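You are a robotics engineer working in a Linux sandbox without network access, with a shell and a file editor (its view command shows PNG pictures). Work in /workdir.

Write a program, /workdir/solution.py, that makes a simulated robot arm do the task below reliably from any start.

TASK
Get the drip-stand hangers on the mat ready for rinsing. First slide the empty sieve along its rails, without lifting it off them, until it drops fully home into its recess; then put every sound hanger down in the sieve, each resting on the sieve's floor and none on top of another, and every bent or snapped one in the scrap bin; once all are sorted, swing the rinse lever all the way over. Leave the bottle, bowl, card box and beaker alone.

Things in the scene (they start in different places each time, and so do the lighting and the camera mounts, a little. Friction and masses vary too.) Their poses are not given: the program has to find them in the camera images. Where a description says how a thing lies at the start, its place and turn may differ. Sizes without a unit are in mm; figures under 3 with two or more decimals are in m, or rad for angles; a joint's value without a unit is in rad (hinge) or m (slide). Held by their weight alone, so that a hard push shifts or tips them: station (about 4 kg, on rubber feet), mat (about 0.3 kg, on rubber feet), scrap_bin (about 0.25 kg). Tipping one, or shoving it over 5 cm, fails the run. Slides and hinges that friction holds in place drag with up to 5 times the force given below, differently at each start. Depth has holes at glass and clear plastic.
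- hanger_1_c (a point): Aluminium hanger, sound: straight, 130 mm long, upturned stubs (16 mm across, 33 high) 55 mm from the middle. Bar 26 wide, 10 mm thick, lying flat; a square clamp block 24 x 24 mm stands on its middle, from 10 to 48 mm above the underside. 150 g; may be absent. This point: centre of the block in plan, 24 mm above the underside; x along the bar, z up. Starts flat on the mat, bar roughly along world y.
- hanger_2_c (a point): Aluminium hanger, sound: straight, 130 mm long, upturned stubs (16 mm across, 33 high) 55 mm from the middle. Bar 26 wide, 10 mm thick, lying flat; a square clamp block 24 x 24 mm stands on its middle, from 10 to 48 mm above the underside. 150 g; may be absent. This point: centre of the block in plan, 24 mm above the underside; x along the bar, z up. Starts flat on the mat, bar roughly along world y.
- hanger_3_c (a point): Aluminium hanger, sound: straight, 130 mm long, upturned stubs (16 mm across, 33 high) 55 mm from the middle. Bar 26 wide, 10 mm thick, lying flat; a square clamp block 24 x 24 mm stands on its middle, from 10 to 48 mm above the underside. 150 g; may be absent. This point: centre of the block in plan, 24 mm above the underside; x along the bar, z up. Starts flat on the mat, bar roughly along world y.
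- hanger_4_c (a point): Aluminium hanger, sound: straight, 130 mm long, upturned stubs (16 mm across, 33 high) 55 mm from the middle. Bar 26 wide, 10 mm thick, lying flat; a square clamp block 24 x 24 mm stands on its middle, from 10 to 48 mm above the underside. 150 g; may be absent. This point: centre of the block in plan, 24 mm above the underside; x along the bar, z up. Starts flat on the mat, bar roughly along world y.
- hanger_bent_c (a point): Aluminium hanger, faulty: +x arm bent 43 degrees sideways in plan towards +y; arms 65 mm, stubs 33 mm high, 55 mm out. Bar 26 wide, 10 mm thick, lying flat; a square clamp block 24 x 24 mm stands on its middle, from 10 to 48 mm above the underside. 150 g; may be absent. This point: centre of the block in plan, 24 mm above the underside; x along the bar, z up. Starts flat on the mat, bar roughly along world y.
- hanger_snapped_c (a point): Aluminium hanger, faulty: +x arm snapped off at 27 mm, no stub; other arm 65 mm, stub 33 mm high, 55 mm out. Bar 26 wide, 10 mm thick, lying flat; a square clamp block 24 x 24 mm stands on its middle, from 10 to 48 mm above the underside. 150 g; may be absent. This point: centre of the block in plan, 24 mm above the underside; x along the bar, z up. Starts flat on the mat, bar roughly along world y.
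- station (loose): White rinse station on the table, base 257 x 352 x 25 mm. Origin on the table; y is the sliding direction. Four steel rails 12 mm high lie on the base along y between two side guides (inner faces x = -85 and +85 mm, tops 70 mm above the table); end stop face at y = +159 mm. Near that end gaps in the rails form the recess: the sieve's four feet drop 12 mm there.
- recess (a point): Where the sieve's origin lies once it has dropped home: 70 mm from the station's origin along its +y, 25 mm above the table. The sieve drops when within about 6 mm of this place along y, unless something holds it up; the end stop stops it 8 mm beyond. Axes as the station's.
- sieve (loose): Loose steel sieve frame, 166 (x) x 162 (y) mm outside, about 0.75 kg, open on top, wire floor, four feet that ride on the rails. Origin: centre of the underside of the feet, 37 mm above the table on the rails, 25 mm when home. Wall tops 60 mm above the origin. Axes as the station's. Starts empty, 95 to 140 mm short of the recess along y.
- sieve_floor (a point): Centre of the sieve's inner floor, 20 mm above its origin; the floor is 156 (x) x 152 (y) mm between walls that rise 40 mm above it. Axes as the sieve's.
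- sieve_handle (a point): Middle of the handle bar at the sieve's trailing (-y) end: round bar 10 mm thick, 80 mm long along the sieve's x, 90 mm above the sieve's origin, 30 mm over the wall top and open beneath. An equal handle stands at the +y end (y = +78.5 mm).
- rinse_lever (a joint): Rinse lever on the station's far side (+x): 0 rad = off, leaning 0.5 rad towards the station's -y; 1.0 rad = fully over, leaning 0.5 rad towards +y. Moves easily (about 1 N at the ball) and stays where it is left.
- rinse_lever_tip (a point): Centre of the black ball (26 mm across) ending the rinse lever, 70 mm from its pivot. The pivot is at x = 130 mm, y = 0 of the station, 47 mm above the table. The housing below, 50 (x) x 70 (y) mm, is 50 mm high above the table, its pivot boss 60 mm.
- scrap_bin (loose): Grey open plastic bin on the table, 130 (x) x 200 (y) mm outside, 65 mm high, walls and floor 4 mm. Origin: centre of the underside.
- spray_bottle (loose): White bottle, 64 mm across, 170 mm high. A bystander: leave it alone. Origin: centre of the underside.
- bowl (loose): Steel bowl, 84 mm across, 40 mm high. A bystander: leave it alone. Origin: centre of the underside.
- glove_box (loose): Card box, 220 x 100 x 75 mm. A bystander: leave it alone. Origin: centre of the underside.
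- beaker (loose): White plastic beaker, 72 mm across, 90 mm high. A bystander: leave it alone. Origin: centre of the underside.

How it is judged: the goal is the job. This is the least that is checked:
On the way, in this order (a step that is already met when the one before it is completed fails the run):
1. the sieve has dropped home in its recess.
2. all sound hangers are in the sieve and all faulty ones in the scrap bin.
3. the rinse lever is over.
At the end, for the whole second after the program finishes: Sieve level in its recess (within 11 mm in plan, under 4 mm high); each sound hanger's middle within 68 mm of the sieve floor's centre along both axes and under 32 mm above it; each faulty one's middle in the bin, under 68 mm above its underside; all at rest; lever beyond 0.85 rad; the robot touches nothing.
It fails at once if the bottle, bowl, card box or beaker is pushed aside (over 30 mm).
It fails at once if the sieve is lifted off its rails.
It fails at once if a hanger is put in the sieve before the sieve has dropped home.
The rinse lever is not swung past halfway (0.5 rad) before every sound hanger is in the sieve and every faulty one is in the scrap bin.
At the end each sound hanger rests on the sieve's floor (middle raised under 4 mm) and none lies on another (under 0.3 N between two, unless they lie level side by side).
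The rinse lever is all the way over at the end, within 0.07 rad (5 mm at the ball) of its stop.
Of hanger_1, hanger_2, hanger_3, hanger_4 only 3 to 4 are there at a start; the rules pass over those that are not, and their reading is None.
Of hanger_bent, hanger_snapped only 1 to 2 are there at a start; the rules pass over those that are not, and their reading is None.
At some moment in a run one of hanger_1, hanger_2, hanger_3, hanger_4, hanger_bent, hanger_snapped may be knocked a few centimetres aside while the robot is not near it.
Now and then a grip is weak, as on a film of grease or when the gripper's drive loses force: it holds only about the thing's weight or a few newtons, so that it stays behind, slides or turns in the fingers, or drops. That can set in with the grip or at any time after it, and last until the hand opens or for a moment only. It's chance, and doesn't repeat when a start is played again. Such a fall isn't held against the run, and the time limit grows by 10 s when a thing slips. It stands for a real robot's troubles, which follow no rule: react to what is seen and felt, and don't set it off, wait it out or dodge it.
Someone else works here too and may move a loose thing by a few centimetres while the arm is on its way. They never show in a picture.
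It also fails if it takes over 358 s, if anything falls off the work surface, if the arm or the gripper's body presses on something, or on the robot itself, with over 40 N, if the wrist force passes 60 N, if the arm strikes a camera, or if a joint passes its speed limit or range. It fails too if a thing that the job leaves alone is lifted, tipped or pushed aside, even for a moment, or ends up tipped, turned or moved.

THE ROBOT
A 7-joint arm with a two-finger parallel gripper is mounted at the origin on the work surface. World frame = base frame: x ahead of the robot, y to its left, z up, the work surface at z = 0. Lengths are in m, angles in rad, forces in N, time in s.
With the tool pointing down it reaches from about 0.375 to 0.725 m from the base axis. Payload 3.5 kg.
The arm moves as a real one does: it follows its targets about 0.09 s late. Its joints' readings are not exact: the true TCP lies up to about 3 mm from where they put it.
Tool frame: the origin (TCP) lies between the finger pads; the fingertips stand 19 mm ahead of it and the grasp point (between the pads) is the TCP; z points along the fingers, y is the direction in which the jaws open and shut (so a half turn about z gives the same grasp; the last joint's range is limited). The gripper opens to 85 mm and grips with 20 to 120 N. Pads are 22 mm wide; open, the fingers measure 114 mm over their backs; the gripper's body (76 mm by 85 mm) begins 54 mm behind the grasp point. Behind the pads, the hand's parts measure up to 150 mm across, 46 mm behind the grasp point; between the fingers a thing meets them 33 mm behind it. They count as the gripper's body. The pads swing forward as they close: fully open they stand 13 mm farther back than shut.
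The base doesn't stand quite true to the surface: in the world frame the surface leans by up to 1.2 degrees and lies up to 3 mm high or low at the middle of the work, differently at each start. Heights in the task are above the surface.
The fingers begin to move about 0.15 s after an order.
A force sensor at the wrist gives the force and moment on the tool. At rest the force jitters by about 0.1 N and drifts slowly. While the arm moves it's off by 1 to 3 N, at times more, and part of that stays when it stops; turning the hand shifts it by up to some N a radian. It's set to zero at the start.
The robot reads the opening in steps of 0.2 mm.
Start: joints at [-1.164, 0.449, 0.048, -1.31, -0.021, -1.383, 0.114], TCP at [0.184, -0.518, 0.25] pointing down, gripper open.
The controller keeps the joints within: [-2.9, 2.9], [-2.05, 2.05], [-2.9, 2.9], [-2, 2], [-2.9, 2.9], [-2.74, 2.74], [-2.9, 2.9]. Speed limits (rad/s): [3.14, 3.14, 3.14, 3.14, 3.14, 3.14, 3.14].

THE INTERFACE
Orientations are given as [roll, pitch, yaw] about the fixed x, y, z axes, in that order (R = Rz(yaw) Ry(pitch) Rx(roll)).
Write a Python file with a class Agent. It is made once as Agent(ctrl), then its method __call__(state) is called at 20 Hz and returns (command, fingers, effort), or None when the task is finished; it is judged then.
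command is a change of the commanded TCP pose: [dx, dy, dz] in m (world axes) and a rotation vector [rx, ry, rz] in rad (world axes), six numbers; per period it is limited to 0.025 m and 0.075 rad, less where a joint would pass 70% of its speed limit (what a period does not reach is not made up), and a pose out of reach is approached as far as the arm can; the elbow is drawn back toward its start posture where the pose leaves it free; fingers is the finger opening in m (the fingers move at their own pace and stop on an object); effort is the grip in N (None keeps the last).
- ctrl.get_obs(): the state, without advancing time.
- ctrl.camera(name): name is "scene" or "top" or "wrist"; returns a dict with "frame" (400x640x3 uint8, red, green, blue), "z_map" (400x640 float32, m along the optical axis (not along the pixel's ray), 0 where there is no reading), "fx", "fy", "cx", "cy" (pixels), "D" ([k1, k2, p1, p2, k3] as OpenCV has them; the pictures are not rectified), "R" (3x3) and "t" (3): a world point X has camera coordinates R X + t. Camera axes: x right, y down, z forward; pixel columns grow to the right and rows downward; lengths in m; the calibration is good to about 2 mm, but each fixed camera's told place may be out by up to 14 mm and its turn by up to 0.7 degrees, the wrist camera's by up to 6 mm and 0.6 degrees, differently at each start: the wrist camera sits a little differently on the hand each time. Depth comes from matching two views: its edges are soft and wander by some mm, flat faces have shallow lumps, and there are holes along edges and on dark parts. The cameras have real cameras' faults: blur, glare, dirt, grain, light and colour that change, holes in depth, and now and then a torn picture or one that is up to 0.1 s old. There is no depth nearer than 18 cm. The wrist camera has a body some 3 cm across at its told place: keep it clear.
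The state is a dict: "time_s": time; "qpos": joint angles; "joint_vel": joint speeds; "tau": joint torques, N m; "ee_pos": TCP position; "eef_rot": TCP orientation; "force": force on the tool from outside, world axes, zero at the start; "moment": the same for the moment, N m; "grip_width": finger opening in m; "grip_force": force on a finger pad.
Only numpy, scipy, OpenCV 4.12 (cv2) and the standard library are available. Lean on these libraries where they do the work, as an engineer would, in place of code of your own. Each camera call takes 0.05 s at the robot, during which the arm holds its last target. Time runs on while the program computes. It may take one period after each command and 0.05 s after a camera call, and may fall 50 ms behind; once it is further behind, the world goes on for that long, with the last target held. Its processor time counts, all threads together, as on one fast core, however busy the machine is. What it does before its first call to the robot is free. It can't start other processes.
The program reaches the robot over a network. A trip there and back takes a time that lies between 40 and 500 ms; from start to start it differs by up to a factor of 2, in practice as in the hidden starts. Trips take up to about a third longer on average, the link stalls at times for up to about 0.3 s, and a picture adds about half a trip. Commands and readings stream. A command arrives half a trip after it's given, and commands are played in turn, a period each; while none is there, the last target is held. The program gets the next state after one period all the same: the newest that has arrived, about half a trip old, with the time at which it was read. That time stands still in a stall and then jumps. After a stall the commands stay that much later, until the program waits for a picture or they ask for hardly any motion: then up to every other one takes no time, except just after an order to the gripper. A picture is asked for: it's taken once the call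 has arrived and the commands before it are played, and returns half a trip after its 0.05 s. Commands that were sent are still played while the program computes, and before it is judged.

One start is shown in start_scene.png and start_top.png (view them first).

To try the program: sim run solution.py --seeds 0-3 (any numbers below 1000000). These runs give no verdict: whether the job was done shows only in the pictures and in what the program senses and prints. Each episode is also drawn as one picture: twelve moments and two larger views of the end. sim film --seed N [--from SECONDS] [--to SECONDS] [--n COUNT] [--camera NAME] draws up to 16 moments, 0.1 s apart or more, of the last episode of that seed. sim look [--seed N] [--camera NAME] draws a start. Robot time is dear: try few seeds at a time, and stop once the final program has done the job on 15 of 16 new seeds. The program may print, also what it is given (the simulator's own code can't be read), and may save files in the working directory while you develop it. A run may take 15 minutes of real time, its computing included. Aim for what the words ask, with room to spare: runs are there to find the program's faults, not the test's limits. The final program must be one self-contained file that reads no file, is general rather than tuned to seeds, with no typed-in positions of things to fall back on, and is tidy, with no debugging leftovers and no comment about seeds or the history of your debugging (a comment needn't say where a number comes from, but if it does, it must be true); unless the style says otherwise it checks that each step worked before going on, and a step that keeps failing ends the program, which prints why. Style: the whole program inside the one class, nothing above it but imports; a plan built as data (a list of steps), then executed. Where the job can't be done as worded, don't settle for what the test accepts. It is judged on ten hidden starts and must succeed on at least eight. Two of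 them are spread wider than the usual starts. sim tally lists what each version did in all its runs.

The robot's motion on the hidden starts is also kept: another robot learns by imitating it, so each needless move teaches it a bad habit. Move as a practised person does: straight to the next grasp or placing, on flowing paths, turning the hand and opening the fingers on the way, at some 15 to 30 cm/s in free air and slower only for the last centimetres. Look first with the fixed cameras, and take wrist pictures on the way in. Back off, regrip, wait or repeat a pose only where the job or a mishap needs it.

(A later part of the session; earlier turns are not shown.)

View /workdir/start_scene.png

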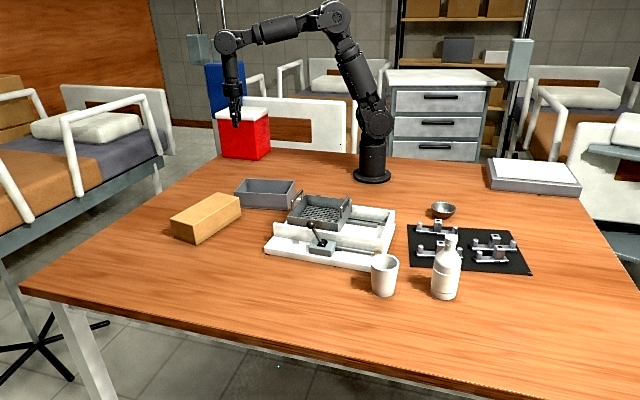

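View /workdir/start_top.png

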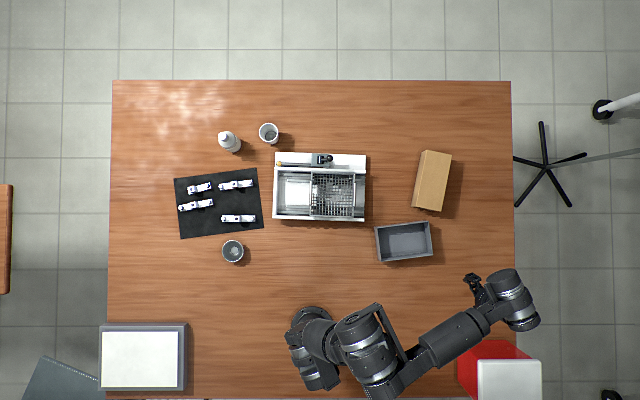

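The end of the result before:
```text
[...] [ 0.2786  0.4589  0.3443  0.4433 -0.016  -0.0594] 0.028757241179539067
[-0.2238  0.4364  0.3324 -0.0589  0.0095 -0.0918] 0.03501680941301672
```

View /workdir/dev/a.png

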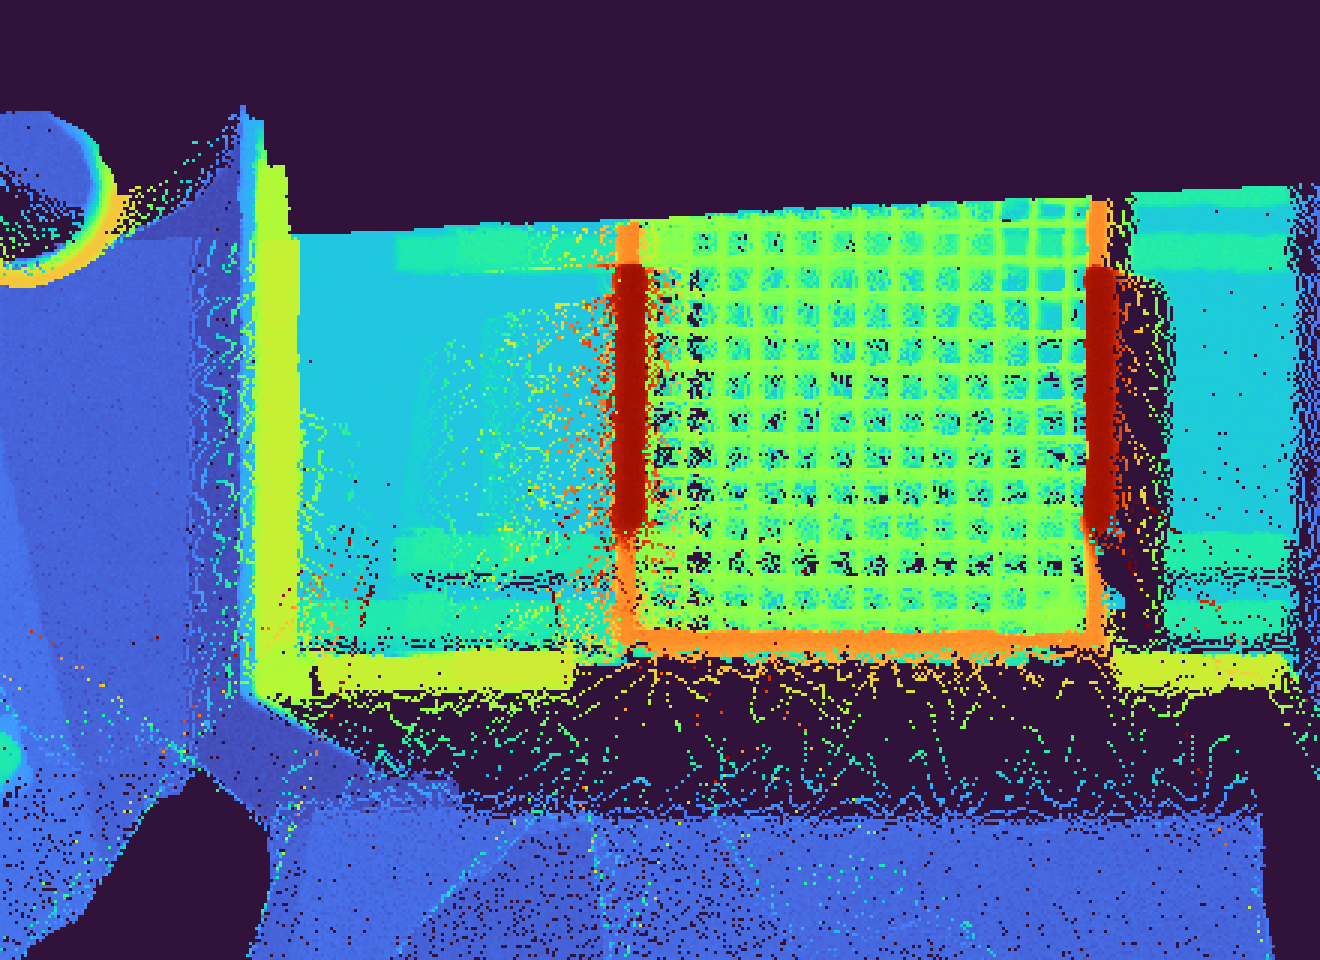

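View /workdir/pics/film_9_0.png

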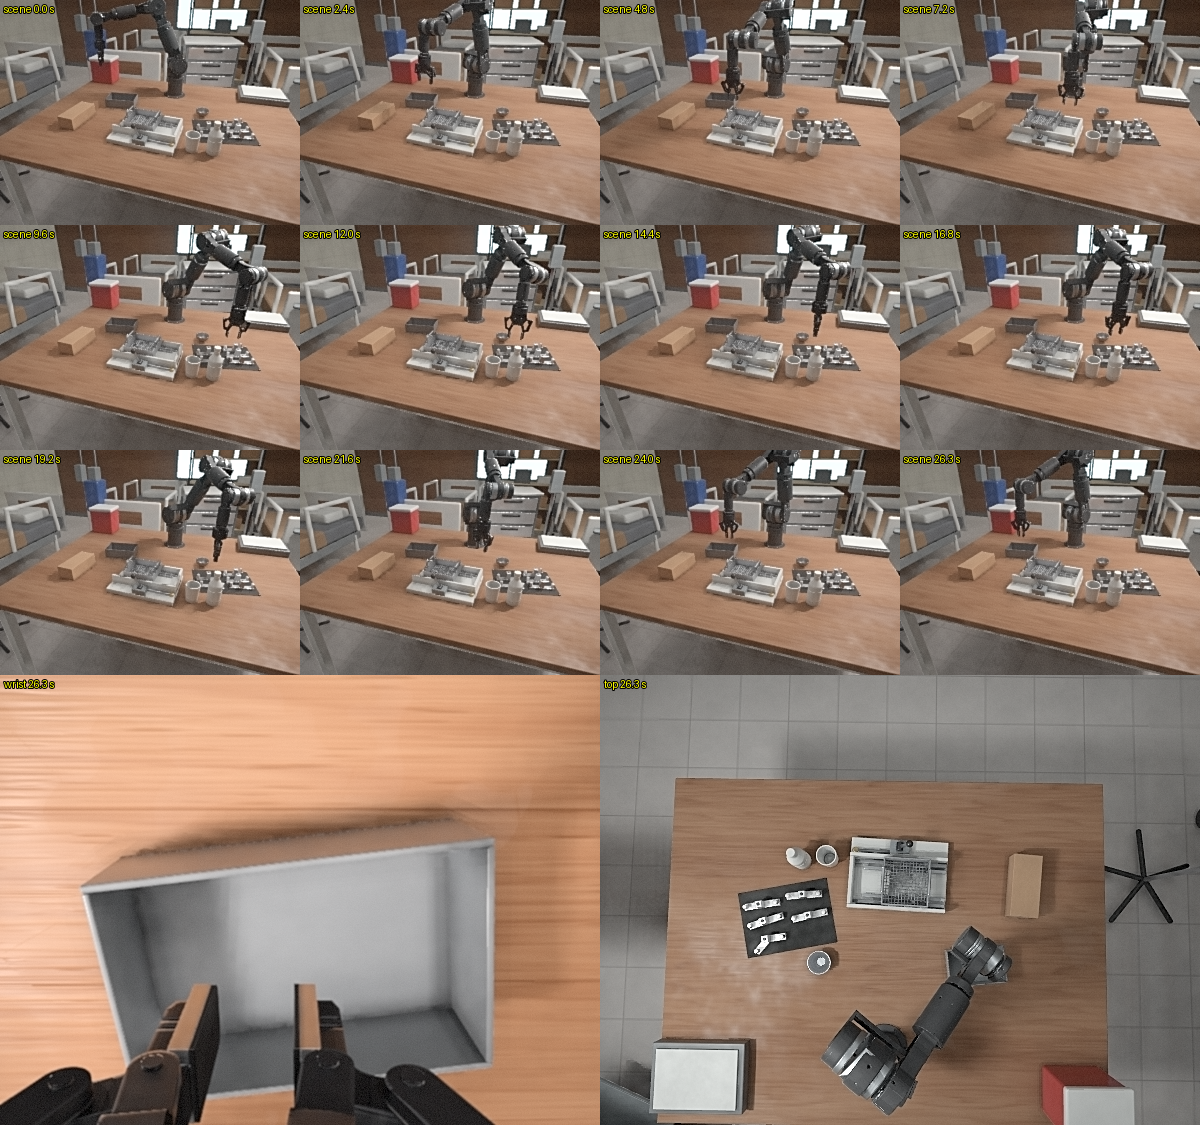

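```bash
cd /workdir; cat > solution.py <<'E'
from itertools import product
from types import SimpleNamespace

import cv2
import numpy as np
from scipy import ndimage, optimize, signal
from scipy.spatial.transform import Rotation


class Agent:
    """Slides the sieve home, sorts the hangers and swings the rinse lever.

    The top camera gives the layout, from which a list of steps is built. Each
    step finds its thing again with the wrist camera on the way in, by fitting
    a box model to the depth picture. Hangers are gripped by the block with the
    jaws along the bar, so the fingers stay inside the hanger's own outline and
    four hangers fit side by side in the sieve.

    A step is a generator of commands. It returns None when it has checked its
    result, or else the reason why it has to be tried again.
    """

    PERIOD = 0.05
    FREE_SPEED, NEAR_SPEED, TOUCH_SPEED, TURN_SPEED = 0.27, 0.16, 0.035, 0.9
    CRUISE, HOVER = 0.195, 0.16            # TCP heights above the table
    FAR_REACH, LEAN = 0.68, 0.3            # beyond this radius the hand leans
    GRIP_FORCE = 25.0
    JAWS_BLOCK, JAWS_HANDLE, JAWS_BALL, JAWS_SHUT = 0.046, 0.030, 0.042, 0.010
    TIP = 0.019                            # fingertips ahead of the TCP
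    CAMERA = np.array([0.080, 0.0165, -0.123])   # wrist camera in the tool frame
    CELL = 0.004                           # height map cell
    KINDS = ("sound", "bent", "snapped")
    RECESS = np.array([0.0, 0.070, 0.025])
    HANDLE = np.array([0.0, -0.0785, 0.090])
    PIVOT, LEVER_ARM, BALL_RADIUS = np.array([0.130, 0.0, 0.047]), 0.070, 0.013
    INSIDE = {"sieve": (0.078, 0.076, 0.020), "bin": (0.061, 0.096, 0.004)}  # half x, half y, floor

    def __init__(self, ctrl):
        self.ctrl = ctrl
        self.shapes = self.build_shapes()
        self.rays = {}
        self.mount_error = np.zeros(3)     # wrist camera: true minus told place, camera axes
        self.top_shift = np.zeros(3)       # from the top camera's frame to the arm's
        self.station = self.sieve = self.bin = self.table = self.tall = None
        self.hangers = []
        self.plan = [self.step("calibrate the wrist camera", self.calibrate),
                     self.step("survey the table", self.survey)]
        self.state = ctrl.get_obs()
        self.pos = np.array(self.state["ee_pos"])
        self.rot = Rotation.from_euler("xyz", self.state["eef_rot"])
        self.jaws = 0.085
        self.commands = self.execute()

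    def __call__(self, state):
        self.state = state
        return next(self.commands, None)

    # ------------------------------------------------------------------ plan

    @staticmethod
    def step(name, action, *args, tries=4):
        return SimpleNamespace(name=name, action=action, args=args, tries=tries)

    def sorting_steps(self, hangers):
        """Scrap goes first, while the sieve is empty; then sound ones, far to near."""
        order = sorted(hangers, key=lambda h: (h.kind == "sound", -h.p[0]))
        return [self.step("sort a hanger", self.sort, h, tries=7) for h in order] + [
            self.step("inspect the sorting", self.inspect)]

    def execute(self):
        while self.plan:
            step = self.plan.pop(0)
            for _ in range(step.tries):
                trouble = yield from step.action(*step.args)
                if trouble is None:
                    break
                print(f"{self.state['time_s']:.1f} s, {step.name}: {trouble}")
            else:
                print(f"Giving up: could not {step.name}: {trouble}")
                return
        print("Sieve home, hangers sorted, lever over.")

    # ----------------------------------------------------------------- steps

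    def calibrate(self):
        """Find the wrist camera's true place from the open fingers' outline.

        The fingers are too near to have depth, so they show as two large holes.
        """
        yield self.command()
        cam = self.ctrl.camera("wrist")
        holes, _ = ndimage.label(ndimage.binary_opening(cam["z_map"] == 0, iterations=3))
        focal, centre = np.array([cam["fx"], cam["fy"]]), np.array([cam["cx"], cam["cy"]])
        opening, halo = self.state["grip_width"], 2.5    # holes overhang their edges, in pixels
        told, seen = [], []
        for side in (-1, 1):
            corner = self.pos + self.rot.apply([0.009, side * opening / 2, self.TIP - 0.013])
            told.append(cam["R"] @ corner + cam["t"])
            u, v = (told[-1][:2] / told[-1][2] * focal + centre).astype(int)
            around = holes[v:v + 80, u - 25 + 25 * side:u + 25 + 25 * side]
            if not around.any():
                return "a finger is not in the picture"
            finger = holes == np.bincount(around[around > 0]).argmax()
            top = np.argmax(finger.sum(axis=1) > 12)
            rows = finger[top + 4:top + 24]
            edge = rows.argmax(axis=1) if side > 0 else rows.shape[1] - 1 - rows[:, ::-1].argmax(axis=1)
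            seen.append((np.array([np.mean(edge) + side * halo, top + halo + 7]) - centre) / focal)
        told, seen = np.array(told), np.array(seen)
        fit = optimize.least_squares(
            lambda e: ((told - e)[:, :2] - seen * (told - e)[:, 2:]).ravel(), np.zeros(3))
        if np.linalg.norm(fit.x) > 0.012 or np.abs(fit.fun).max() > 0.0015:
            return "the fingers' outline is unclear"
        self.mount_error = fit.x

    def survey(self):
        """Find everything from above and lay out the rest of the plan."""
        yield self.command()
        view = self.top_view()
        middle = np.array([0.55, 0.0])
        self.station = self.match(view, "station", middle, 0.35, np.radians(np.arange(-36, 37, 3)))
        self.sieve = self.match(view, "sieve", self.station.p, 0.09, [self.yaw(self.station.R)], 0.037)
        self.bin = self.match(view, "bin", middle, 0.6, np.radians(np.arange(-48, 49, 4)))
        if max(self.station.misfit, self.sieve.misfit, self.bin.misfit) > 0.02:
            return "the station, the sieve or the bin is not to be seen"
        self.hangers = self.loose_hangers(view)
        if not self.hangers:
            return "no hangers are to be seen"
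        self.top_station = self.station.p.copy()
        self.tall = view.points[(view.heights > 0.08) & (view.heights < 0.2)]
        self.plan += [self.step("slide the sieve home", self.slide_sieve),
                      *self.sorting_steps(self.hangers),
                      self.step("swing the rinse lever", self.swing_lever)]

    def slide_sieve(self):
        """Push the trailing handle with the jaws loose round it, so the sieve is free to drop."""
        self.jaws = self.JAWS_HANDLE
        hand = self.hand(self.yaw(self.sieve.R))
        yield from self.travel(self.above(self.to_world(self.sieve, self.HANDLE), self.CRUISE + 0.015), hand)
        if not self.find_station((yield from self.wrist_view())):
            return "the station is not where it was"
        if self.top_station is not None:
            self.adopt_arm_frame()
        if not self.sieve_is_home():
            hand = self.hand(self.yaw(self.sieve.R))
            along, up = self.station.R.apply([0, 1, 0]), np.array([0, 0, 1.0])
            start = self.to_world(self.sieve, self.HANDLE - [0, 0, 0.006])
            way = self.RECESS[1] + 0.002 - self.to_local(self.station, self.sieve.p)[1]
            end = start + along * (way + self.JAWS_HANDLE / 2 - 0.005)
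            blocked = yield from self.move(
                [(start + 0.045 * up, hand, self.NEAR_SPEED), (start, hand, 0.07),
                 (start + 0.014 * along, hand, 0.04), (end - 0.015 * along, hand, 0.08),
                 (end, hand, 0.025)], self.force_guard(22.0), blend=0.3)
            if blocked:
                yield from self.yield_to(blocked)
            self.sieve.p = self.sieve.p + along * ((self.pos - start) @ along - 0.01)
            yield from self.move([(self.pos - 0.008 * along, hand, 0.06),
                                  (self.above(self.pos, self.HOVER), hand, self.NEAR_SPEED),
                                  (*self.viewpoint(self.sieve, hand), self.FREE_SPEED)])
            self.jaws = self.JAWS_BLOCK
            if not self.find_station((yield from self.wrist_view())):
                return "the sieve is not to be seen after the push"
        return None if self.sieve_is_home() else "the sieve has not dropped into its recess"

    def sort(self, hanger):
        """Take one hanger, wherever it lies, to the sieve or the bin."""
        trouble = yield from self.locate(hanger)
        if trouble:
            return trouble
        if self.rests_in_place(hanger) and not self.still_to_come(hanger):
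            hanger.placed = True
            return None
        trouble = yield from self.pick(hanger)
        return trouble or (yield from self.place(hanger))

    def inspect(self):
        """Check the sieve from close by and the table from above; plan more sorting if need be."""
        yield from self.travel(*self.viewpoint(self.sieve, self.hand(self.yaw(self.sieve.R))))
        view = yield from self.wrist_view()
        if not self.find_station(view):
            return "the station is not to be seen"
        if not self.sieve_is_home():
            return "the sieve is out of its recess"
        redo = [h for h in self.contents(self.sieve)
                if not (self.refit(view, h) and self.rests_in_place(h))]
        for hanger in redo:
            hanger.placed, hanger.fallen = False, True
        strays = self.loose_hangers(self.top_view()) if len(self.hangers) < 6 else []
        self.hangers += strays
        if redo or strays:
            self.rounds = getattr(self, "rounds", 0) + 1
            if self.rounds > 4:
                return "hangers keep turning up out of place"
            print(f"{len(redo)} hanger(s) lie badly in the sieve, {len(strays)} left on the table")
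            self.plan[:0] = self.sorting_steps(redo + strays)

    def swing_lever(self):
        """Push the ball along its arc with the jaws loose round it, up to the stop."""
        self.jaws = self.JAWS_BALL
        start = self.to_world(self.station, self.ball(0.0))
        hand = self.hand(self.yaw(self.station.R), self.LEAN * (np.hypot(*start[:2]) > self.FAR_REACH))
        along, up = self.station.R.apply([0, 1, 0]), np.array([0, 0, 1.0])
        play = self.JAWS_BALL / 2 - self.BALL_RADIUS
        begin = self.station.lever
        start = self.to_world(self.station, self.ball(begin)) + 0.003 * up
        arc = [(self.to_world(self.station, self.ball(a)) + 0.003 * up + play * along, hand,
                0.07 if a < 0.85 else 0.02) for a in np.linspace(begin, 1.03, 8)]
        blocked = yield from self.move(
            [(self.above(start, self.CRUISE - 0.015), hand, self.FREE_SPEED),
             (start + 0.03 * up, hand, self.NEAR_SPEED), (start, hand, 0.06), *arc],
            self.force_guard(14.0), blend=0.3)
        if blocked:
            yield from self.yield_to(blocked)
        clear = self.pos - 0.006 * along
        yield from self.move([(clear, hand, 0.05), (clear + 0.04 * up, hand, self.NEAR_SPEED),
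                              (clear - hand.apply([0, 0, 0.105]), hand, self.FREE_SPEED)])
        for _ in range(3):
            view = yield from self.wrist_view()
            self.station.p, self.station.R = self.refine(view, self.station)
            angle = self.lever_angle(view)
            if angle is not None:
                self.station.lever = angle
                return None if angle > 0.95 else f"the lever stands at {angle:.2f} rad"
        return "the lever's ball is not to be seen"

    # -------------------------------------------------------- hanger handling

    def locate(self, hanger):
        """Go over the place where the hanger is expected and measure its pose."""
        self.jaws = self.JAWS_BLOCK
        if hanger.fallen:
            hand = self.hand(0.0, self.LEAN * (np.hypot(*hanger.p[:2]) > self.FAR_REACH))
            height = self.CRUISE + 0.02
        else:
            hand, height = self.grasp(hanger)[1], self.HOVER
        yield from self.travel(*self.viewpoint(hanger, hand, height))
        for _ in range(2):
            view = yield from self.wrist_view()
            found = self.find_fallen(view, hanger) if hanger.fallen else self.find_upright(view, hanger)
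            if found:
                hanger.kind, hanger.p, hanger.R = found.kind, found.p, found.R
                return None
        if not hanger.fallen:
            hanger.fallen = True
            return "it is not standing where it was seen"
        yield from self.travel(*self.viewpoint(self.sieve, self.hand(0.0)))
        yield from self.hold(4)
        known = [h.p for h in self.hangers if h is not hanger]
        for spot in self.lumps(self.top_view(), hanger.p):
            if all(np.linalg.norm((spot - p)[:2]) > 0.04 for p in known):
                hanger.p = spot
                return "it lies somewhere else"
        hanger.p = (self.bin if hanger.p[1] < self.sieve.p[1] - 0.15 else self.sieve).p.copy()
        return "it is not on the open table"

    def grasp(self, hanger):
        """TCP place and hand orientation for gripping the hanger's block."""
        bar, side, top = hanger.R.as_matrix().T
        overturned = top[2] < -0.6          # the bar covers the block: grip across the bar
        jaw_axis = side if overturned else bar
        jaw_axis = jaw_axis * (1 if jaw_axis[1] < 0 else -1)
        yaw = np.arctan2(jaw_axis[0], -jaw_axis[1])
        slope = np.arcsin(jaw_axis[2])
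        slope = np.clip(slope, -0.6, 0.6) * (abs(slope) > 0.06)
        point = self.to_world(hanger, [0, 0, 0.005 if overturned else 0.035])
        point[2] = max(point[2], self.outline(hanger)[:, 2].min() + self.TIP + 0.005)
        leans = [0.0, self.LEAN, 0.5][int(np.hypot(*point[:2]) > self.FAR_REACH):]
        for lean in leans:
            hand = self.hand(yaw, lean, slope)
            offset = self.tall - (point + hand.apply(self.CAMERA))
            if not np.any((np.hypot(offset[:, 0], offset[:, 1]) < 0.055) & (offset[:, 2] > -0.03)):
                break
        return point, hand

    def pick(self, hanger):
        point, hand = self.grasp(hanger)
        up = np.array([0, 0, 1.0])
        blocked = yield from self.move(
            [(point + 0.06 * up, hand, self.NEAR_SPEED), (point + 0.02 * up, hand, 0.12),
             (point, hand, 0.06)], self.force_guard(12.0), blend=0.35)
        if blocked:
            yield from self.yield_to(blocked)
            return "the fingers met something on the way down"
        self.jaws = self.JAWS_SHUT
        for _ in range(60):
            yield self.command()
            width = self.state["grip_width"]
            if width < 0.018 or (width < 0.030 and self.state["grip_force"] > 0.4 * self.GRIP_FORCE):
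                break
        if not 0.020 < width < 0.030:
            yield from self.release()
            return f"the jaws closed to {width * 1000:.0f} mm, not on the block"
        # The jaws centre the block and square it to the pads.
        held = hand.inv() * hanger.R
        axes = held.as_matrix().T
        squared = max((*axes, *-axes), key=lambda a: a[1])
        hanger.held_R = Rotation.align_vectors([[0, 1, 0]], [squared])[0] * held
        block = np.array([0, 0, 0.035])
        hanger.held_p = hand.inv().apply(self.to_world(hanger, block) - point) * [1, 0, 1] \
            - hanger.held_R.apply(block)

    def place(self, hanger):
        box = self.destination(hanger)
        hand = self.resting_hand(hanger, box)
        dropped = yield from self.travel(*self.viewpoint(box, hand), watch=self.drop_guard)
        for _ in range(3):
            if dropped:
                break
            view = yield from self.wrist_view()
            dropped = self.drop_guard(self.state)
            if self.find_station(view) if box is self.sieve else self.follow(view, box):
                break
        else:
            box = None
        if dropped:
            return (yield from self.after_drop(hanger, dropped))
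        if box is None or not self.sieve_is_home():
            self.plan = [self.step("put a hanger down", self.refuse, tries=1)]
            return None
        for other in self.contents(box):
            self.refit(view, other)
        hand = self.resting_hand(hanger, box)
        point, up = self.berth(hanger, box, hand), np.array([0, 0, 1.0])
        over = point + up * (0.085 if box is self.sieve else 0.08)
        bumped = self.force_guard(6.0, axis=up)
        event = yield from self.move(
            [(over + 0.01 * up, hand, self.NEAR_SPEED), (point + 0.02 * up, hand, 0.11),
             (point, hand, self.TOUCH_SPEED)], lambda s: self.drop_guard(s) or bumped(s), blend=0.35)
        if event and self.drop_guard(event):
            return (yield from self.after_drop(hanger, event))
        if event:
            yield from self.yield_to(event)
        hanger.p, hanger.R = point + hand.apply(hanger.held_p), hand * hanger.held_R
        yield from self.release()
        if self.pos[2] - point[2] > 0.025:
            hanger.fallen = True
            return "it touched down too high"
        hanger.placed = True

    def refuse(self):
        yield self.command()
        return "the place where it belongs is not to be seen, or the sieve is out of its recess"

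    def after_drop(self, hanger, state):
        hanger.p, hanger.fallen = np.array(state["ee_pos"]), True
        self.jaws = self.JAWS_BLOCK
        yield from self.hold(4)
        return "it slipped from the fingers"

    def release(self):
        self.jaws = self.JAWS_BLOCK
        yield from self.hold(7)

    def destination(self, hanger):
        return self.sieve if hanger.kind == "sound" else self.bin

    def contents(self, box):
        return [h for h in self.hangers if h.placed and self.destination(h) is box]

    def still_to_come(self, hanger):
        return [h for h in self.hangers if h is not hanger and not h.placed
                and self.destination(h) is self.destination(hanger)]

    def resting_hand(self, hanger, box):
        """The hand orientation, nearest to upright, that lays the held hanger flat along the box's y."""
        lying = [Rotation.from_euler("xz", [roll, self.yaw(box.R) + turn])
                 for roll in np.arange(4) * np.pi / 2 for turn in (-np.pi / 2, np.pi / 2)]
        hands = [R * hanger.held_R.inv() for R in lying]
        return min(hands, key=lambda R: (R * self.hand(0.0).inv()).magnitude()
                   + 3 * R.apply([0, 0, 1])[2])

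    def berth(self, hanger, box, hand):
        """TCP place that rests the held hanger on the floor of the farthest free lane."""
        half_x, _, floor = self.INSIDE[box.kind]
        held = SimpleNamespace(kind=hanger.kind, p=hand.apply(hanger.held_p), R=hand * hanger.held_R)
        body = box.R.inv().apply(self.outline(held))
        low, high = body.min(axis=0), body.max(axis=0)
        width = high[0] - low[0]
        taken = sorted((x.min(), x.max()) for x in
                       (self.to_local(box, self.outline(h))[:, 0] for h in self.contents(box)))
        edges = np.r_[-half_x, np.ravel(taken), half_x].reshape(-1, 2)
        lanes = [e for e in edges if e[1] - e[0] > width + 0.006] or [max(edges, key=np.diff)]
        near, far = lanes[-1]
        later = [np.ptp(self.shapes[h.kind].corners[:, 1]) for h in self.still_to_come(hanger)]
        while later and far - near - width - sum(later) < 0.003 * (len(later) + 2):
            later.pop()
        gap = min((far - near - width - sum(later)) / (len(later) + 2), 0.025 if taken else 0.05)
        x = np.clip(far - gap - high[0], -half_x - low[0] + 0.003, half_x - high[0] - 0.003)
        point = self.to_world(box, [x, -(low[1] + high[1]) / 2, floor])
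        point[2] -= self.outline(held)[:, 2].min()
        return point

    def rests_in_place(self, hanger):
        box = self.destination(hanger)
        half_x, half_y, floor = self.INSIDE[box.kind]
        middle = self.to_local(box, self.to_world(hanger, [0, 0, 0.024]))
        if box is self.bin:
            return abs(middle[0]) < half_x and abs(middle[1]) < half_y and middle[2] < 0.055
        axes = np.abs((box.R.inv() * hanger.R).as_matrix()[2])
        lowest = self.to_local(box, self.outline(hanger))[:, 2].min()
        return (np.abs(middle[:2]).max() < 0.067 and axes[0] < 0.05 and axes.max() > 0.985
                and lowest < floor + 0.004)

    def sieve_is_home(self):
        offset = self.to_local(self.station, self.sieve.p) - self.RECESS
        tilt = (self.station.R.inv() * self.sieve.R).apply([0, 0, 1])[:2]
        return abs(offset[1]) < 0.011 and offset[2] < 0.005 and np.abs(tilt).max() < 0.035

    def ball(self, angle):
        return self.PIVOT + self.LEVER_ARM * np.array([0, np.sin(angle - 0.5), np.cos(angle - 0.5)])

    # ---------------------------------------------------------------- motion

    def command(self, pos=None, rot=None):
        change = np.zeros(6)
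        if pos is not None:
            change = np.r_[pos - self.pos, (rot * self.rot.inv()).as_rotvec()]
            self.pos, self.rot = pos, rot
        return change, self.jaws, self.GRIP_FORCE

    def hold(self, periods):
        for _ in range(periods):
            yield self.command()

    def move(self, legs, watch=None, blend=0.5):
        """Flow through (place, orientation, speed) legs, rounding corners over `blend` seconds.

        Stops early, returning the state, when watch(state) objects.
        """
        origin = self.rot
        knots = np.array([np.r_[self.pos, 0, 0, 0]] +
                         [np.r_[p, (R * origin.inv()).as_rotvec()] for p, R, _ in legs])
        spans = np.diff(knots, axis=0)
        times = np.r_[0, np.cumsum(np.maximum(
            np.linalg.norm(spans[:, :3], axis=1) / [speed for _, _, speed in legs],
            np.linalg.norm(spans[:, 3:], axis=1) / self.TURN_SPEED) + 1e-6)]
        if times[-1] < 0.02:
            return None
        window = signal.windows.hann(int(blend / self.PERIOD) + 1)
        ticks = np.arange(2 - len(window), times[-1] / self.PERIOD + len(window) - 1) * self.PERIOD
        path = np.column_stack([np.convolve(np.interp(ticks, times, k), window / window.sum(), "valid")
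                                for k in knots.T])
        for i, pose in enumerate(path):
            yield self.command(pose[:3], Rotation.from_rotvec(pose[3:]) * origin)
            if watch and watch(self.state):
                return self.state
        return None

    def travel(self, goal, hand, watch=None):
        """Go through free air: up out of whatever is around, then over to the goal."""
        legs = []
        way = (goal - self.pos) * [1, 1, 0]
        distance = np.linalg.norm(way)
        room = np.linalg.norm((self.pos - self.sieve.p)[:2]) - 0.19   # before the sieve's handles matter
        clear = self.above(self.pos, 0.125 if room > 0.02 else self.CRUISE - 0.02)
        if self.pos[2] < clear[2]:
            legs.append((clear, self.rot, 0.2))
        if distance > 0.1 and self.pos[2] < self.above(self.pos, self.CRUISE - 0.01)[2]:
            crest = self.pos + way / distance * np.clip(room, 0.01, min(0.08, distance / 2))
            legs.append((self.above(crest, self.CRUISE), self.rot, self.FREE_SPEED))
        event = yield from self.move(legs + [(goal, hand, self.FREE_SPEED)], watch)
        return event

    def yield_to(self, state):
        """Take back the commands that ran on after a contact."""
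        yield from self.move([(np.array(state["ee_pos"]), self.rot, self.FREE_SPEED)], blend=0.1)

    def force_guard(self, limit, axis=None):
        rest = np.array(self.state["force"])

        def guard(state):
            change = state["force"] - rest
            return (np.linalg.norm(change) if axis is None else change @ axis) > limit
        return guard

    @staticmethod
    def drop_guard(state):
        return state if state["grip_width"] < 0.018 else None

    @staticmethod
    def hand(yaw, lean=0.0, slope=0.0):
        """Pointing down, jaws along y at yaw 0; lean tips the wrist and its camera back toward the base."""
        return Rotation.from_euler("ZXY", [yaw, -slope, -lean]) * Rotation.from_euler("x", np.pi)

    def above(self, p, height):
        return np.r_[p[:2], self.table @ np.r_[p[:2], 1] + height]

    def viewpoint(self, thing, hand, height=CRUISE):
        """A pose from which the wrist camera has the thing in mid-picture."""
        back = -hand.apply([0, 0, 1]) * (height - 0.05) - hand.apply([0, self.CAMERA[1] / 2, 0])
        return self.above(thing.p + back, height), hand

    # -------------------------------------------------------------- pictures

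    def unproject(self, name, cam, stride):
        if name not in self.rays:
            v, u = np.indices(cam["z_map"].shape, np.float32)[:, ::stride, ::stride]
            K = np.array([[cam["fx"], 0, cam["cx"]], [0, cam["fy"], cam["cy"]], [0, 0, 1]])
            flat = cv2.undistortPoints(np.dstack([u, v]).reshape(-1, 1, 2), K, np.array(cam["D"]))
            self.rays[name] = np.dstack([flat.reshape(*u.shape, 2), np.ones_like(u)])
        return self.rays[name]

    def top_view(self):
        """Points over the work area, set level with the table."""
        cam = self.ctrl.camera("top")
        depth = cam["z_map"]
        points = ((self.unproject("top", cam, 1) * depth[..., None])[depth > 0] - cam["t"]) @ cam["R"]
        points = points[(np.abs(points[:, 0] - 0.55) < 0.36) & (np.abs(points[:, 1]) < 0.66)]
        basis = np.c_[points[:, :2], np.ones(len(points))]
        heights = points[:, 2] - np.median(points[:, 2])
        for band in (0.025, 0.012, 0.006, 0.005):
            flat = np.abs(heights) < band
            plane = np.linalg.lstsq(basis[flat][::5], points[flat, 2][::5], rcond=None)[0]
            heights = points[:, 2] - basis @ plane
        if self.table is None:
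            self.table = np.r_[plane[:2], -0.55 * plane[0]]
        points = points + self.top_shift
        points[:, 2] = basis @ self.table + heights
        return SimpleNamespace(points=points, heights=heights, level=0.0)

    def wrist_view(self):
        """Let the arm settle, then take a wrist picture."""
        yield from self.hold(3)
        cam = self.ctrl.camera("wrist")
        self.state = self.ctrl.get_obs()
        slip = self.state["ee_pos"] - self.pos
        if np.abs(self.state["joint_vel"]).max() < 0.03:
            turn = Rotation.from_euler("xyz", self.state["eef_rot"]) * self.rot.inv()
            self.pos = self.pos + 0.6 * slip
            self.rot = turn ** 0.6 * self.rot
        return self.digest(cam)

    def digest(self, cam):
        """Surface points without the smear along edges, and points in the air just outside edges."""
        depth, t = cam["z_map"], cam["t"] - self.mount_error
        rays = self.unproject("wrist", cam, 2)
        steady = (depth > 0) & (cv2.morphologyEx(depth, cv2.MORPH_GRADIENT, np.ones((3, 3))) < 0.006)
        nearest = cv2.erode(np.where(steady, depth, 9).astype(np.float32), np.ones((9, 9)))[::2, ::2]
        steady, sparse = steady[::2, ::2], depth[::2, ::2]
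        edge = steady & (sparse - nearest > 0.018)
        points = (rays[steady] * sparse[steady][:, None] - t) @ cam["R"]
        air = (rays[edge] * (nearest[edge][:, None] + 0.003) - t) @ cam["R"]
        heights = points[:, 2] - points[:, :2] @ self.table[:2] - self.table[2]
        low = heights[np.abs(heights) < 0.016]
        level = np.percentile(low, 30) if len(low) > 0.04 * len(heights) else 0.0
        return SimpleNamespace(points=points, air=air, heights=heights - level, level=level,
                               depth=depth, cam=cam, t=t)

    def height_map(self, view, centre, cells):
        """Highest point in each cell of a square about the centre, and which cells were seen."""
        size = 2 * cells + 1
        index = np.rint((view.points[:, :2] - centre[:2]) / self.CELL).astype(int) + cells
        inside = ((index >= 0) & (index < size)).all(axis=1) & (view.heights < 0.2)
        grid = np.full(size * size, -1, np.float32)
        np.maximum.at(grid, index[inside] @ [size, 1], view.heights[inside].astype(np.float32))
        grid = grid.reshape(size, size)
        seen = grid > -0.03
        return np.where(seen, grid, 0), seen.astype(np.float32)

    # ---------------------------------------------------------------- shapes

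    def build_shapes(self):
        """Each shape is a union of boxes (x0, x1, y0, y1, z0, z1[, rounding[, turn]]), in mm."""
        def mirrored(box, axis):
            other = list(box)
            other[2 * axis:2 * axis + 2] = -box[2 * axis + 1], -box[2 * axis]
            return [box, tuple(other)]

        def arm(turn):
            return [(0, 65, -13, 13, 0, 10, 0, turn), (47, 63, -8, 8, 2, 33, 5, turn)]

        stem = [(-12, 12, -12, 12, 2, 48), *arm(180)]
        boxes = {
            "sound": stem + arm(0),
            "bent": stem + arm(43),
            "snapped": stem + [(0, 27, -13, 13, 0, 10)],
            "bin": [(-65, 65, -100, 100, 0, 4), *mirrored((61, 65, -100, 100, 0, 65), 0),
                    *mirrored((-65, 65, 96, 100, 0, 65), 1)],
            "sieve": [*mirrored((78, 83, -81, 81, 16, 60), 0), *mirrored((-83, 83, 76, 81, 16, 60), 1),
                      *mirrored((-45, 45, 73.5, 83.5, 85, 95, 5), 1)],
            "station": [(-97, 160, -176, 176, 0, 25), *mirrored((85, 97, -172, 171, 0, 70), 0),
                        (-97, 97, 159, 171, 0, 70), (105, 155, -35, 35, 0, 50),
                        *mirrored((44, 56, -172, 123, 0, 37), 0), *mirrored((68, 80, -172, -30, 0, 37), 0)],
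        }
        return {kind: self.build_shape(kind, parts) for kind, parts in boxes.items()}

    def build_shape(self, kind, boxes):
        table = np.array([(*box, 0, 0)[:8] for box in boxes], float)
        limits = table[:, :6].reshape(-1, 3, 2) / 1000
        shape = SimpleNamespace(centres=limits.mean(axis=2), halves=np.diff(limits)[..., 0] / 2,
                                rounding=table[:, 6] / 1000, templates={},
                                turns=Rotation.from_euler("z", table[:, 7:], degrees=True).as_matrix())
        pitch = 0.004 if kind in self.KINDS else 0.008
        corners, skin, normals = [], [], []
        for centre, half, turn in zip(shape.centres, shape.halves, shape.turns):
            corners.append((centre + half * list(product((-1, 1), repeat=3))) @ turn.T)
            for axis, sign in product(range(3), (-1, 1)):
                spans = [np.linspace(-1, 1, int(2 * h / pitch) + 1) * h * (2 * h >= pitch)
                         for h in np.maximum(half - 0.003, 0)]
                spans[axis] = [sign * half[axis]]
                face = (centre + np.array(list(product(*spans)))) @ turn.T
                skin.append(face)
                normals.append(np.tile(sign * turn[:, axis], (len(face), 1)))
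        shape.corners, skin, normals = np.vstack(corners), np.vstack(skin), np.vstack(normals)
        outer = self.distance(shape, skin + 0.001 * normals) > 0.0005
        shape.skin, shape.normals = skin[outer], normals[outer]

        # A plan of heights, 2 mm to the pixel, and the part of it that is compared with pictures.
        margin = {"sieve": 0.0, "station": 0.02, "bin": 0.014}.get(kind, 0.008)
        shape.cells = int((np.linalg.norm(shape.corners[:, :2], axis=1).max() + margin) / self.CELL) + 2
        x, y = (np.indices((4 * shape.cells + 1,) * 2) - 2 * shape.cells) * self.CELL / 2
        plan, weight = np.zeros((2, *x.shape), np.float32)
        for centre, half, turn in zip(shape.centres, shape.halves, shape.turns):
            outside = (np.abs((np.dstack([x, y, 0 * x]) @ turn - centre)) - half)[..., :2].max(axis=2)
            plan = np.maximum(plan, (outside < 0.002) * np.float32(centre[2] + half[2]))
            weight[outside < margin + 0.002] = 1
        if kind == "sieve":
            well = (np.abs(x) < 0.078) & (np.abs(y) < 0.076)
            plan[well], weight[well] = np.maximum(plan[well], 0.018), 1
        if kind == "station":
            weight[(np.abs(x) < 0.088) & (np.abs(y) < 0.158)] = 0
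        if kind in self.KINDS:
            weight[np.hypot(x, y) < 0.02] = 1
            for turn in (0, np.radians(43)):     # wherever another kind has an arm
                out, across = x * np.cos(turn) + y * np.sin(turn), y * np.cos(turn) - x * np.sin(turn)
                weight[(out > 0) & (out < 0.066) & (np.abs(across) < 0.014)] = 1
        shape.plan, shape.weight = cv2.GaussianBlur(plan, (0, 0), 1.2), weight
        return shape

    def template(self, shape, yaw):
        key = round(np.degrees(yaw))
        if key not in shape.templates:
            warp = cv2.getRotationMatrix2D((2 * shape.cells,) * 2, key, 0.5)
            warp[:, 2] -= shape.cells
            shape.templates[key] = [cv2.warpAffine(image, warp, (2 * shape.cells + 1,) * 2)
                                    for image in (shape.plan, shape.weight)]
        return shape.templates[key]

    @staticmethod
    def distance(shape, points):
        """Signed distance from points, given in the shape's frame, to its surface."""
        rounding = shape.rounding[:, None]
        excess = np.abs(shape.turns.transpose(0, 2, 1) @ points.T - shape.centres[..., None]) \
            - (shape.halves - rounding)[..., None]
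        outside = np.sqrt(np.square(np.maximum(excess, 0)).sum(axis=1))
        return (outside + np.minimum(excess.max(axis=1), 0) - rounding).min(axis=0)

    @staticmethod
    def to_world(thing, points):
        return np.asarray(points) @ thing.R.as_matrix().T + thing.p

    @staticmethod
    def to_local(thing, points):
        return (points - thing.p) @ thing.R.as_matrix()

    @staticmethod
    def yaw(rotation):
        x, y, _ = rotation.apply([1, 0, 0])
        return np.arctan2(y, x)

    def outline(self, thing):
        return self.to_world(thing, self.shapes[thing.kind].corners)

    # ------------------------------------------------------------ perception

    def match(self, view, kind, near, reach, yaws, base=0.0):
        """Coarse pose of a level thing standing `base` above the table: the best fitting height plan."""
        shape, steps = self.shapes[kind], int(reach / self.CELL)
        grid, seen = self.height_map(view, near, shape.cells + steps)
        grid = (grid - np.float32(base)) * seen
        best = None
        for yaw in yaws:
            plan, weight = self.template(shape, yaw)
            squares, cross, cover = (
                cv2.matchTemplate(np.dstack(a), np.dstack(b), cv2.TM_CCORR) for a, b in (
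                    ((grid * grid, seen), (weight, weight * plan * plan)),
                    ((grid,), (weight * plan,)), ((seen,), (weight,))))
            doubt = 0.1 * weight.sum()          # little overlap must not pass for a good fit
            misfit = (squares - 2 * cross + doubt * 0.025 ** 2) / (np.maximum(cover, 0) + doubt)
            cell = np.unravel_index(misfit.argmin(), misfit.shape)
            if best is None or misfit[cell] < best[0]:
                best = misfit[cell], near[:2] + (np.array(cell) - steps) * self.CELL, yaw
        slope = Rotation.from_rotvec([self.table[1], -self.table[0], 0])
        return SimpleNamespace(kind=kind, p=self.above(best[1], base + view.level), lever=0.0,
                               R=slope * Rotation.from_euler("z", best[2]), misfit=np.sqrt(max(best[0], 0)),
                               placed=False, fallen=False)

    def refine(self, view, thing, gates=(0.008, 0.004)):
        """Fit the shape, in all six freedoms, to the wrist picture's points near it."""
        shape, p, R = self.shapes[thing.kind], thing.p, thing.R
        count = 700 if thing.kind in self.KINDS else 1800
        low, high = shape.corners.min(axis=0) - 0.01, shape.corners.max(axis=0) + 0.01
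        for gate in gates:
            pose = SimpleNamespace(kind=thing.kind, p=p, R=R)
            ground = self.outline(pose)[:, 2].min() + (0.006 if thing.kind != "bin" else -0.01)
            groups = []
            for points, most in ((view.points, count), (view.air, count // 3)):
                local = self.to_local(pose, points[points[:, 2] > ground])
                local = local[((local > low) & (local < high)).all(axis=1)]
                local = local[::len(local) // (4 * most) + 1]
                local = local[np.abs(self.distance(shape, local)) < gate]
                groups.append(local[::len(local) // most + 1])
            solid, local = len(groups[0]), np.vstack(groups)
            if solid < 40:
                break

            def residuals(x):
                d = self.distance(shape, (local - x[:3]) @ cv2.Rodrigues(x[3:] * 15)[0])
                d[solid:] = np.minimum(d[solid:], 0)
                return np.r_[d, 0.3 * x]
            x = optimize.least_squares(residuals, np.zeros(6), loss="soft_l1", f_scale=0.0008,
                                       x_scale=0.002, ftol=2e-3, gtol=None, max_nfev=10).x
            p, R = p + R.apply(x[:3]), R * Rotation.from_rotvec(x[3:] * 15)
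        return p, R

    def evidence(self, view, thing):
        """Shares of the thing's facing surface that the wrist picture confirms and that it sees through."""
        shape, cam = self.shapes[thing.kind], view.cam
        points = self.to_world(thing, shape.skin) @ cam["R"].T + view.t
        normals = thing.R.apply(shape.normals) @ cam["R"].T
        points = points[np.sum(points * normals, axis=1) < -0.35 * np.linalg.norm(points, axis=1)]
        u, v = np.rint(points[:, :2] / points[:, 2:] * [cam["fx"], cam["fy"]] + [cam["cx"], cam["cy"]]).T
        depth = ndimage.map_coordinates(view.depth, [v, u], order=0)
        beyond = (depth - points[:, 2])[depth > 0]
        return np.sum(np.abs(beyond) < 0.004) / len(points), np.sum(beyond > 0.005) / len(points)

    def settle(self, view, thing, gates=(0.008, 0.004)):
        """Refine a guess in place and rate it; 1 is a thing fully seen and matched."""
        thing.p, thing.R = self.refine(view, thing, gates)
        thing.confirmed, thing.refuted = self.evidence(view, thing)
        thing.score = thing.confirmed - 2 * thing.refuted
        return thing

    def follow(self, view, thing, base=0.0, yaws=np.radians(np.arange(-12, 13, 3)), reach=0.06):
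        """Find a large thing near its last pose; what lies in it moves with it."""
        found = self.settle(view, self.match(view, thing.kind, thing.p, reach, self.yaw(thing.R) + yaws, base))
        if found.confirmed < 0.04 or found.refuted > 0.3 * found.confirmed:
            return False
        turn = Rotation.from_euler("z", self.yaw(found.R) - self.yaw(thing.R))
        for hanger in self.contents(thing):
            hanger.p, hanger.R = found.p + turn.apply(hanger.p - thing.p), turn * hanger.R
        thing.p, thing.R = found.p, found.R
        return True

    def find_station(self, view):
        offset = self.to_local(self.station, self.sieve.p)
        if not self.follow(view, self.sieve, base=0.025 if offset[1] > 0.06 else 0.037):
            return False
        self.station.R = self.sieve.R
        self.station.p = self.sieve.p - self.sieve.R.apply(offset * [0, 1, 1])
        return self.follow(view, self.station, yaws=np.zeros(1), reach=0.05)

    def adopt_arm_frame(self):
        """Carry what the top camera found over to where the wrist camera puts the station."""
        self.top_shift = (self.station.p - self.top_station) * [1, 1, 0]
        self.table[2] += self.station.p[2] - self.above(self.station.p, 0)[2]
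        self.top_station = None
        self.tall = self.tall + self.top_shift
        for thing in (self.bin, *self.hangers):
            thing.p = self.above(thing.p + self.top_shift, thing.p[2] * 0)

    def on_open_table(self, points):
        free = np.ones(len(points), bool)
        for thing in (self.station, self.bin):
            corners, local = self.shapes[thing.kind].corners[:, :2], self.to_local(thing, points)[:, :2]
            free &= ((local < corners.min(axis=0) - 0.012) | (local > corners.max(axis=0) + 0.012)).any(axis=1)
        return free

    def guess_hangers(self, view, spot, base):
        """The best coarse pose of each kind of hanger standing at the spot."""
        return [self.match(view, kind, spot, 0.004, np.radians(np.arange(0, 180 if kind == "sound" else 360, 8)),
                           base) for kind in self.KINDS]

    def lumps(self, view, near):
        """Hanger-high, compact things that the top camera sees on the open table, nearest first."""
        middle, cells = np.array([0.55, 0.0]), 170
        grid, seen = self.height_map(view, middle, cells)
        smooth = cv2.GaussianBlur(grid, (0, 0), 1.5) / np.maximum(cv2.GaussianBlur(seen, (0, 0), 1.5), 0.2)
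        peaks = (smooth == ndimage.maximum_filter(smooth, 9)) & (smooth > 0.016) & (smooth < 0.065) \
            & (smooth - ndimage.grey_opening(smooth, 11) > 0.012)
        spots = np.array([self.above(middle + (cell - cells) * self.CELL, smooth[tuple(cell)])
                          for cell in np.argwhere(peaks)]).reshape(-1, 3)
        return sorted(spots[self.on_open_table(spots)], key=lambda p: np.linalg.norm((p - near)[:2]))

    def loose_hangers(self, view):
        """Hangers standing on the open table, from the top camera."""
        found = []
        for spot in self.lumps(view, self.station.p):
            if spot[2] > self.above(spot, 0.029)[2]:
                guess = min(self.guess_hangers(view, spot, 0.0), key=lambda g: g.misfit)
                if guess.misfit < 0.0125:
                    found.append(guess)
        return found

    def upright_hangers(self, view, near, reach):
        """Yield the hangers standing in a wrist picture, nearest first, found by their blocks."""
        cells = int(reach / self.CELL) + 10
        grid, _ = self.height_map(view, near, cells)
        grid = ndimage.grey_closing(grid, 2)
        tops = cv2.morphologyEx(grid, cv2.MORPH_OPEN, cv2.getStructuringElement(cv2.MORPH_ELLIPSE, (5, 5)))
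        labels, count = ndimage.label((tops - ndimage.grey_opening(grid, 11) > 0.024) & (tops > 0.042))
        index = np.arange(1, count + 1)
        spots = [(near[:2] + (np.array(cell) - cells) * self.CELL, top) for cell, top in zip(
            ndimage.center_of_mass(labels > 0, labels, index), ndimage.maximum(tops, labels, index))]
        for spot, top in sorted(spots, key=lambda s: np.linalg.norm(s[0] - near[:2])):
            if np.linalg.norm(spot - near[:2]) > reach:
                return
            guesses = self.guess_hangers(view, spot, top - 0.048)
            least = min(g.misfit for g in guesses)
            fits = [self.settle(view, g) for g in guesses if g.misfit < min(1.25 * least, 0.02)]
            best = max(fits, key=lambda f: f.score, default=None)
            if best and best.score > 0.62:
                yield best

    def find_upright(self, view, hanger):
        found = next(self.upright_hangers(view, hanger.p, 0.09), None)
        if found:
            twin = min((h for h in self.hangers if not h.placed), key=lambda h: np.linalg.norm((h.p - found.p)[:2]))
            twin.kind, twin.p, twin.R = hanger.kind, hanger.p, hanger.R    # if it is a neighbour, they swap turns
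        return found

    def refit(self, view, hanger):
        found = self.settle(view, SimpleNamespace(kind=hanger.kind, p=hanger.p, R=hanger.R))
        if found.score > 0.4:
            hanger.p, hanger.R = found.p, found.R
        return found.score > 0.4

    def find_fallen(self, view, hanger):
        """Find a hanger lying any way up, among the points that nothing else explains."""
        if np.linalg.norm((hanger.p - self.sieve.p)[:2]) < 0.1:
            self.find_station(view)
        if np.linalg.norm((hanger.p - self.bin.p)[:2]) < 0.1:
            self.follow(view, self.bin)
        others = [h for h in self.hangers if h is not hanger and np.linalg.norm((h.p - hanger.p)[:2]) < 0.25]
        for other in others:
            self.refit(view, other)
        points = view.points[view.heights > 0.009]
        for thing in (self.station, self.sieve, self.bin, *others):
            points = points[self.distance(self.shapes[thing.kind], self.to_local(thing, points)) > 0.005]
        in_sieve = np.abs(self.to_local(self.sieve, points))
        points = points[(in_sieve > [0.085, 0.085, 0.025]).any(axis=1)]
        if len(points) < 100:
            return None
        cell = ((points - points.min(axis=0)) / 0.005).astype(int)
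        filled = np.zeros(cell.max(axis=0) + 1, bool)
        filled[tuple(cell.T)] = True
        labels = ndimage.label(ndimage.binary_dilation(filled, iterations=2))[0][tuple(cell.T)]
        fits = [self.fit_tumbled(view, hanger.kind, points[labels == k])
                for k in np.flatnonzero(np.bincount(labels) > 150)]
        return max((f for f in fits if f and f.score > 0.4), default=None,
                   key=lambda f: f.score - np.linalg.norm((f.p - hanger.p)[:2]))

    def fit_tumbled(self, view, kind, cluster):
        """Lay the hanger's long axis along the cluster's, try every roll and refine the best."""
        shape = self.shapes[kind]
        cluster = cluster[::len(cluster) // 120 + 1]
        middle, own_middle = cluster.mean(axis=0), shape.skin.mean(axis=0)
        axis, own_axis = (np.linalg.svd(c - c.mean(axis=0), full_matrices=False)[2][0]
                          for c in (cluster, shape.skin))
        if np.ptp(cluster @ axis) > 0.17:
            return None
        shifts = np.array([a * axis + [x, y, z] for a, x, y, z in product(
            (-0.016, 0, 0.016), (-0.005, 0.005), (-0.005, 0.005), (-0.012, -0.004))])
        guesses = []
        for sign, roll in product((-1, 1), np.radians(np.arange(0, 360, 20))):
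            R = Rotation.from_rotvec(roll * axis) * Rotation.align_vectors([sign * axis], [own_axis])[0]
            places = middle + shifts - R.apply(own_middle)
            local = (cluster - places[:, None]).reshape(-1, 3) @ R.as_matrix()
            costs = np.minimum(np.abs(self.distance(shape, local)), 0.012).reshape(len(places), -1).mean(axis=1)
            guesses.append(SimpleNamespace(kind=kind, p=places[costs.argmin()], R=R, cost=costs.min()))
        fits = [self.settle(view, g, (0.014, 0.008, 0.004)) for g in sorted(guesses, key=lambda g: g.cost)[:8]]
        for fit in fits:
            fit.score *= np.mean(np.abs(self.distance(shape, self.to_local(fit, cluster))) < 0.004)
        return max(fits, key=lambda f: f.score)

    def lever_angle(self, view):
        local = self.to_local(self.station, view.points)
        radius = np.linalg.norm(local - self.PIVOT, axis=1)
        cap = local[(np.abs(local[:, 0] - self.PIVOT[0]) < 0.02) & (np.abs(radius - 0.077) < 0.012)
                    & (local[:, 2] > 0.1)]
        if len(cap) < 30:
            return None
        centre = optimize.least_squares(
            lambda c: np.linalg.norm(cap - c, axis=1) - self.BALL_RADIUS,
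            np.median(cap, axis=0) - [0, 0, 0.01], loss="soft_l1", f_scale=0.001, gtol=None).x
        return 0.5 + np.arcsin(np.clip(centre[1] / self.LEVER_ARM, -1, 1))
E
cd dev; cat > t1.py <<'E'
import sys,time,pickle,numpy as np,cv2
cv2.setNumThreads(1)
sys.path.insert(0,'..')
from solution import *
np.set_printoptions(precision=4,suppress=True,linewidth=170)
class C:
    def __init__(s,d): s.d=d
    def get_obs(s): return s.d['obs']
    def camera(s,n): return s.d[n][0]
def run(g):
    try:
        while 1: next(g)
    except StopIteration as e: return e.value
def make(i):
    a=Agent(C(pickle.load(open(f's{i}.pkl','rb'))))
    r=run(a.calibrate());t=time.process_time();r2=run(a.survey());print(i,r,a.mount_error,r2,'t',time.process_time()-t);return a
def sh(a,t): return f"{t.kind} {t.p*1000} {t.R.as_euler('xyz',degrees=True).round(1)} "+' '.join(f'{k}={getattr(t,k):.4f}' for k in('misfit','confirmed','refuted') if hasattr(t,k))
if __name__=='__main__':
  for i in range(8):
    a=make(i)
    for t in (a.station,a.sieve,a.bin):print('  ',sh(a,t))
    v=a.top_view()
    for s in a.lumps(v,a.station.p):
        h=s[2]-a.above(s,0)[2]
        if h>.025: print('     ',s[:2],round(h,3),[(g.kind,round(float(g.misfit)*1000,1),round(np.degrees(a.yaw(g.R)))) for g in a.guess_hangers(v,s,0)])
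E
OMP_NUM_THREADS=1 python3 t1.py
```

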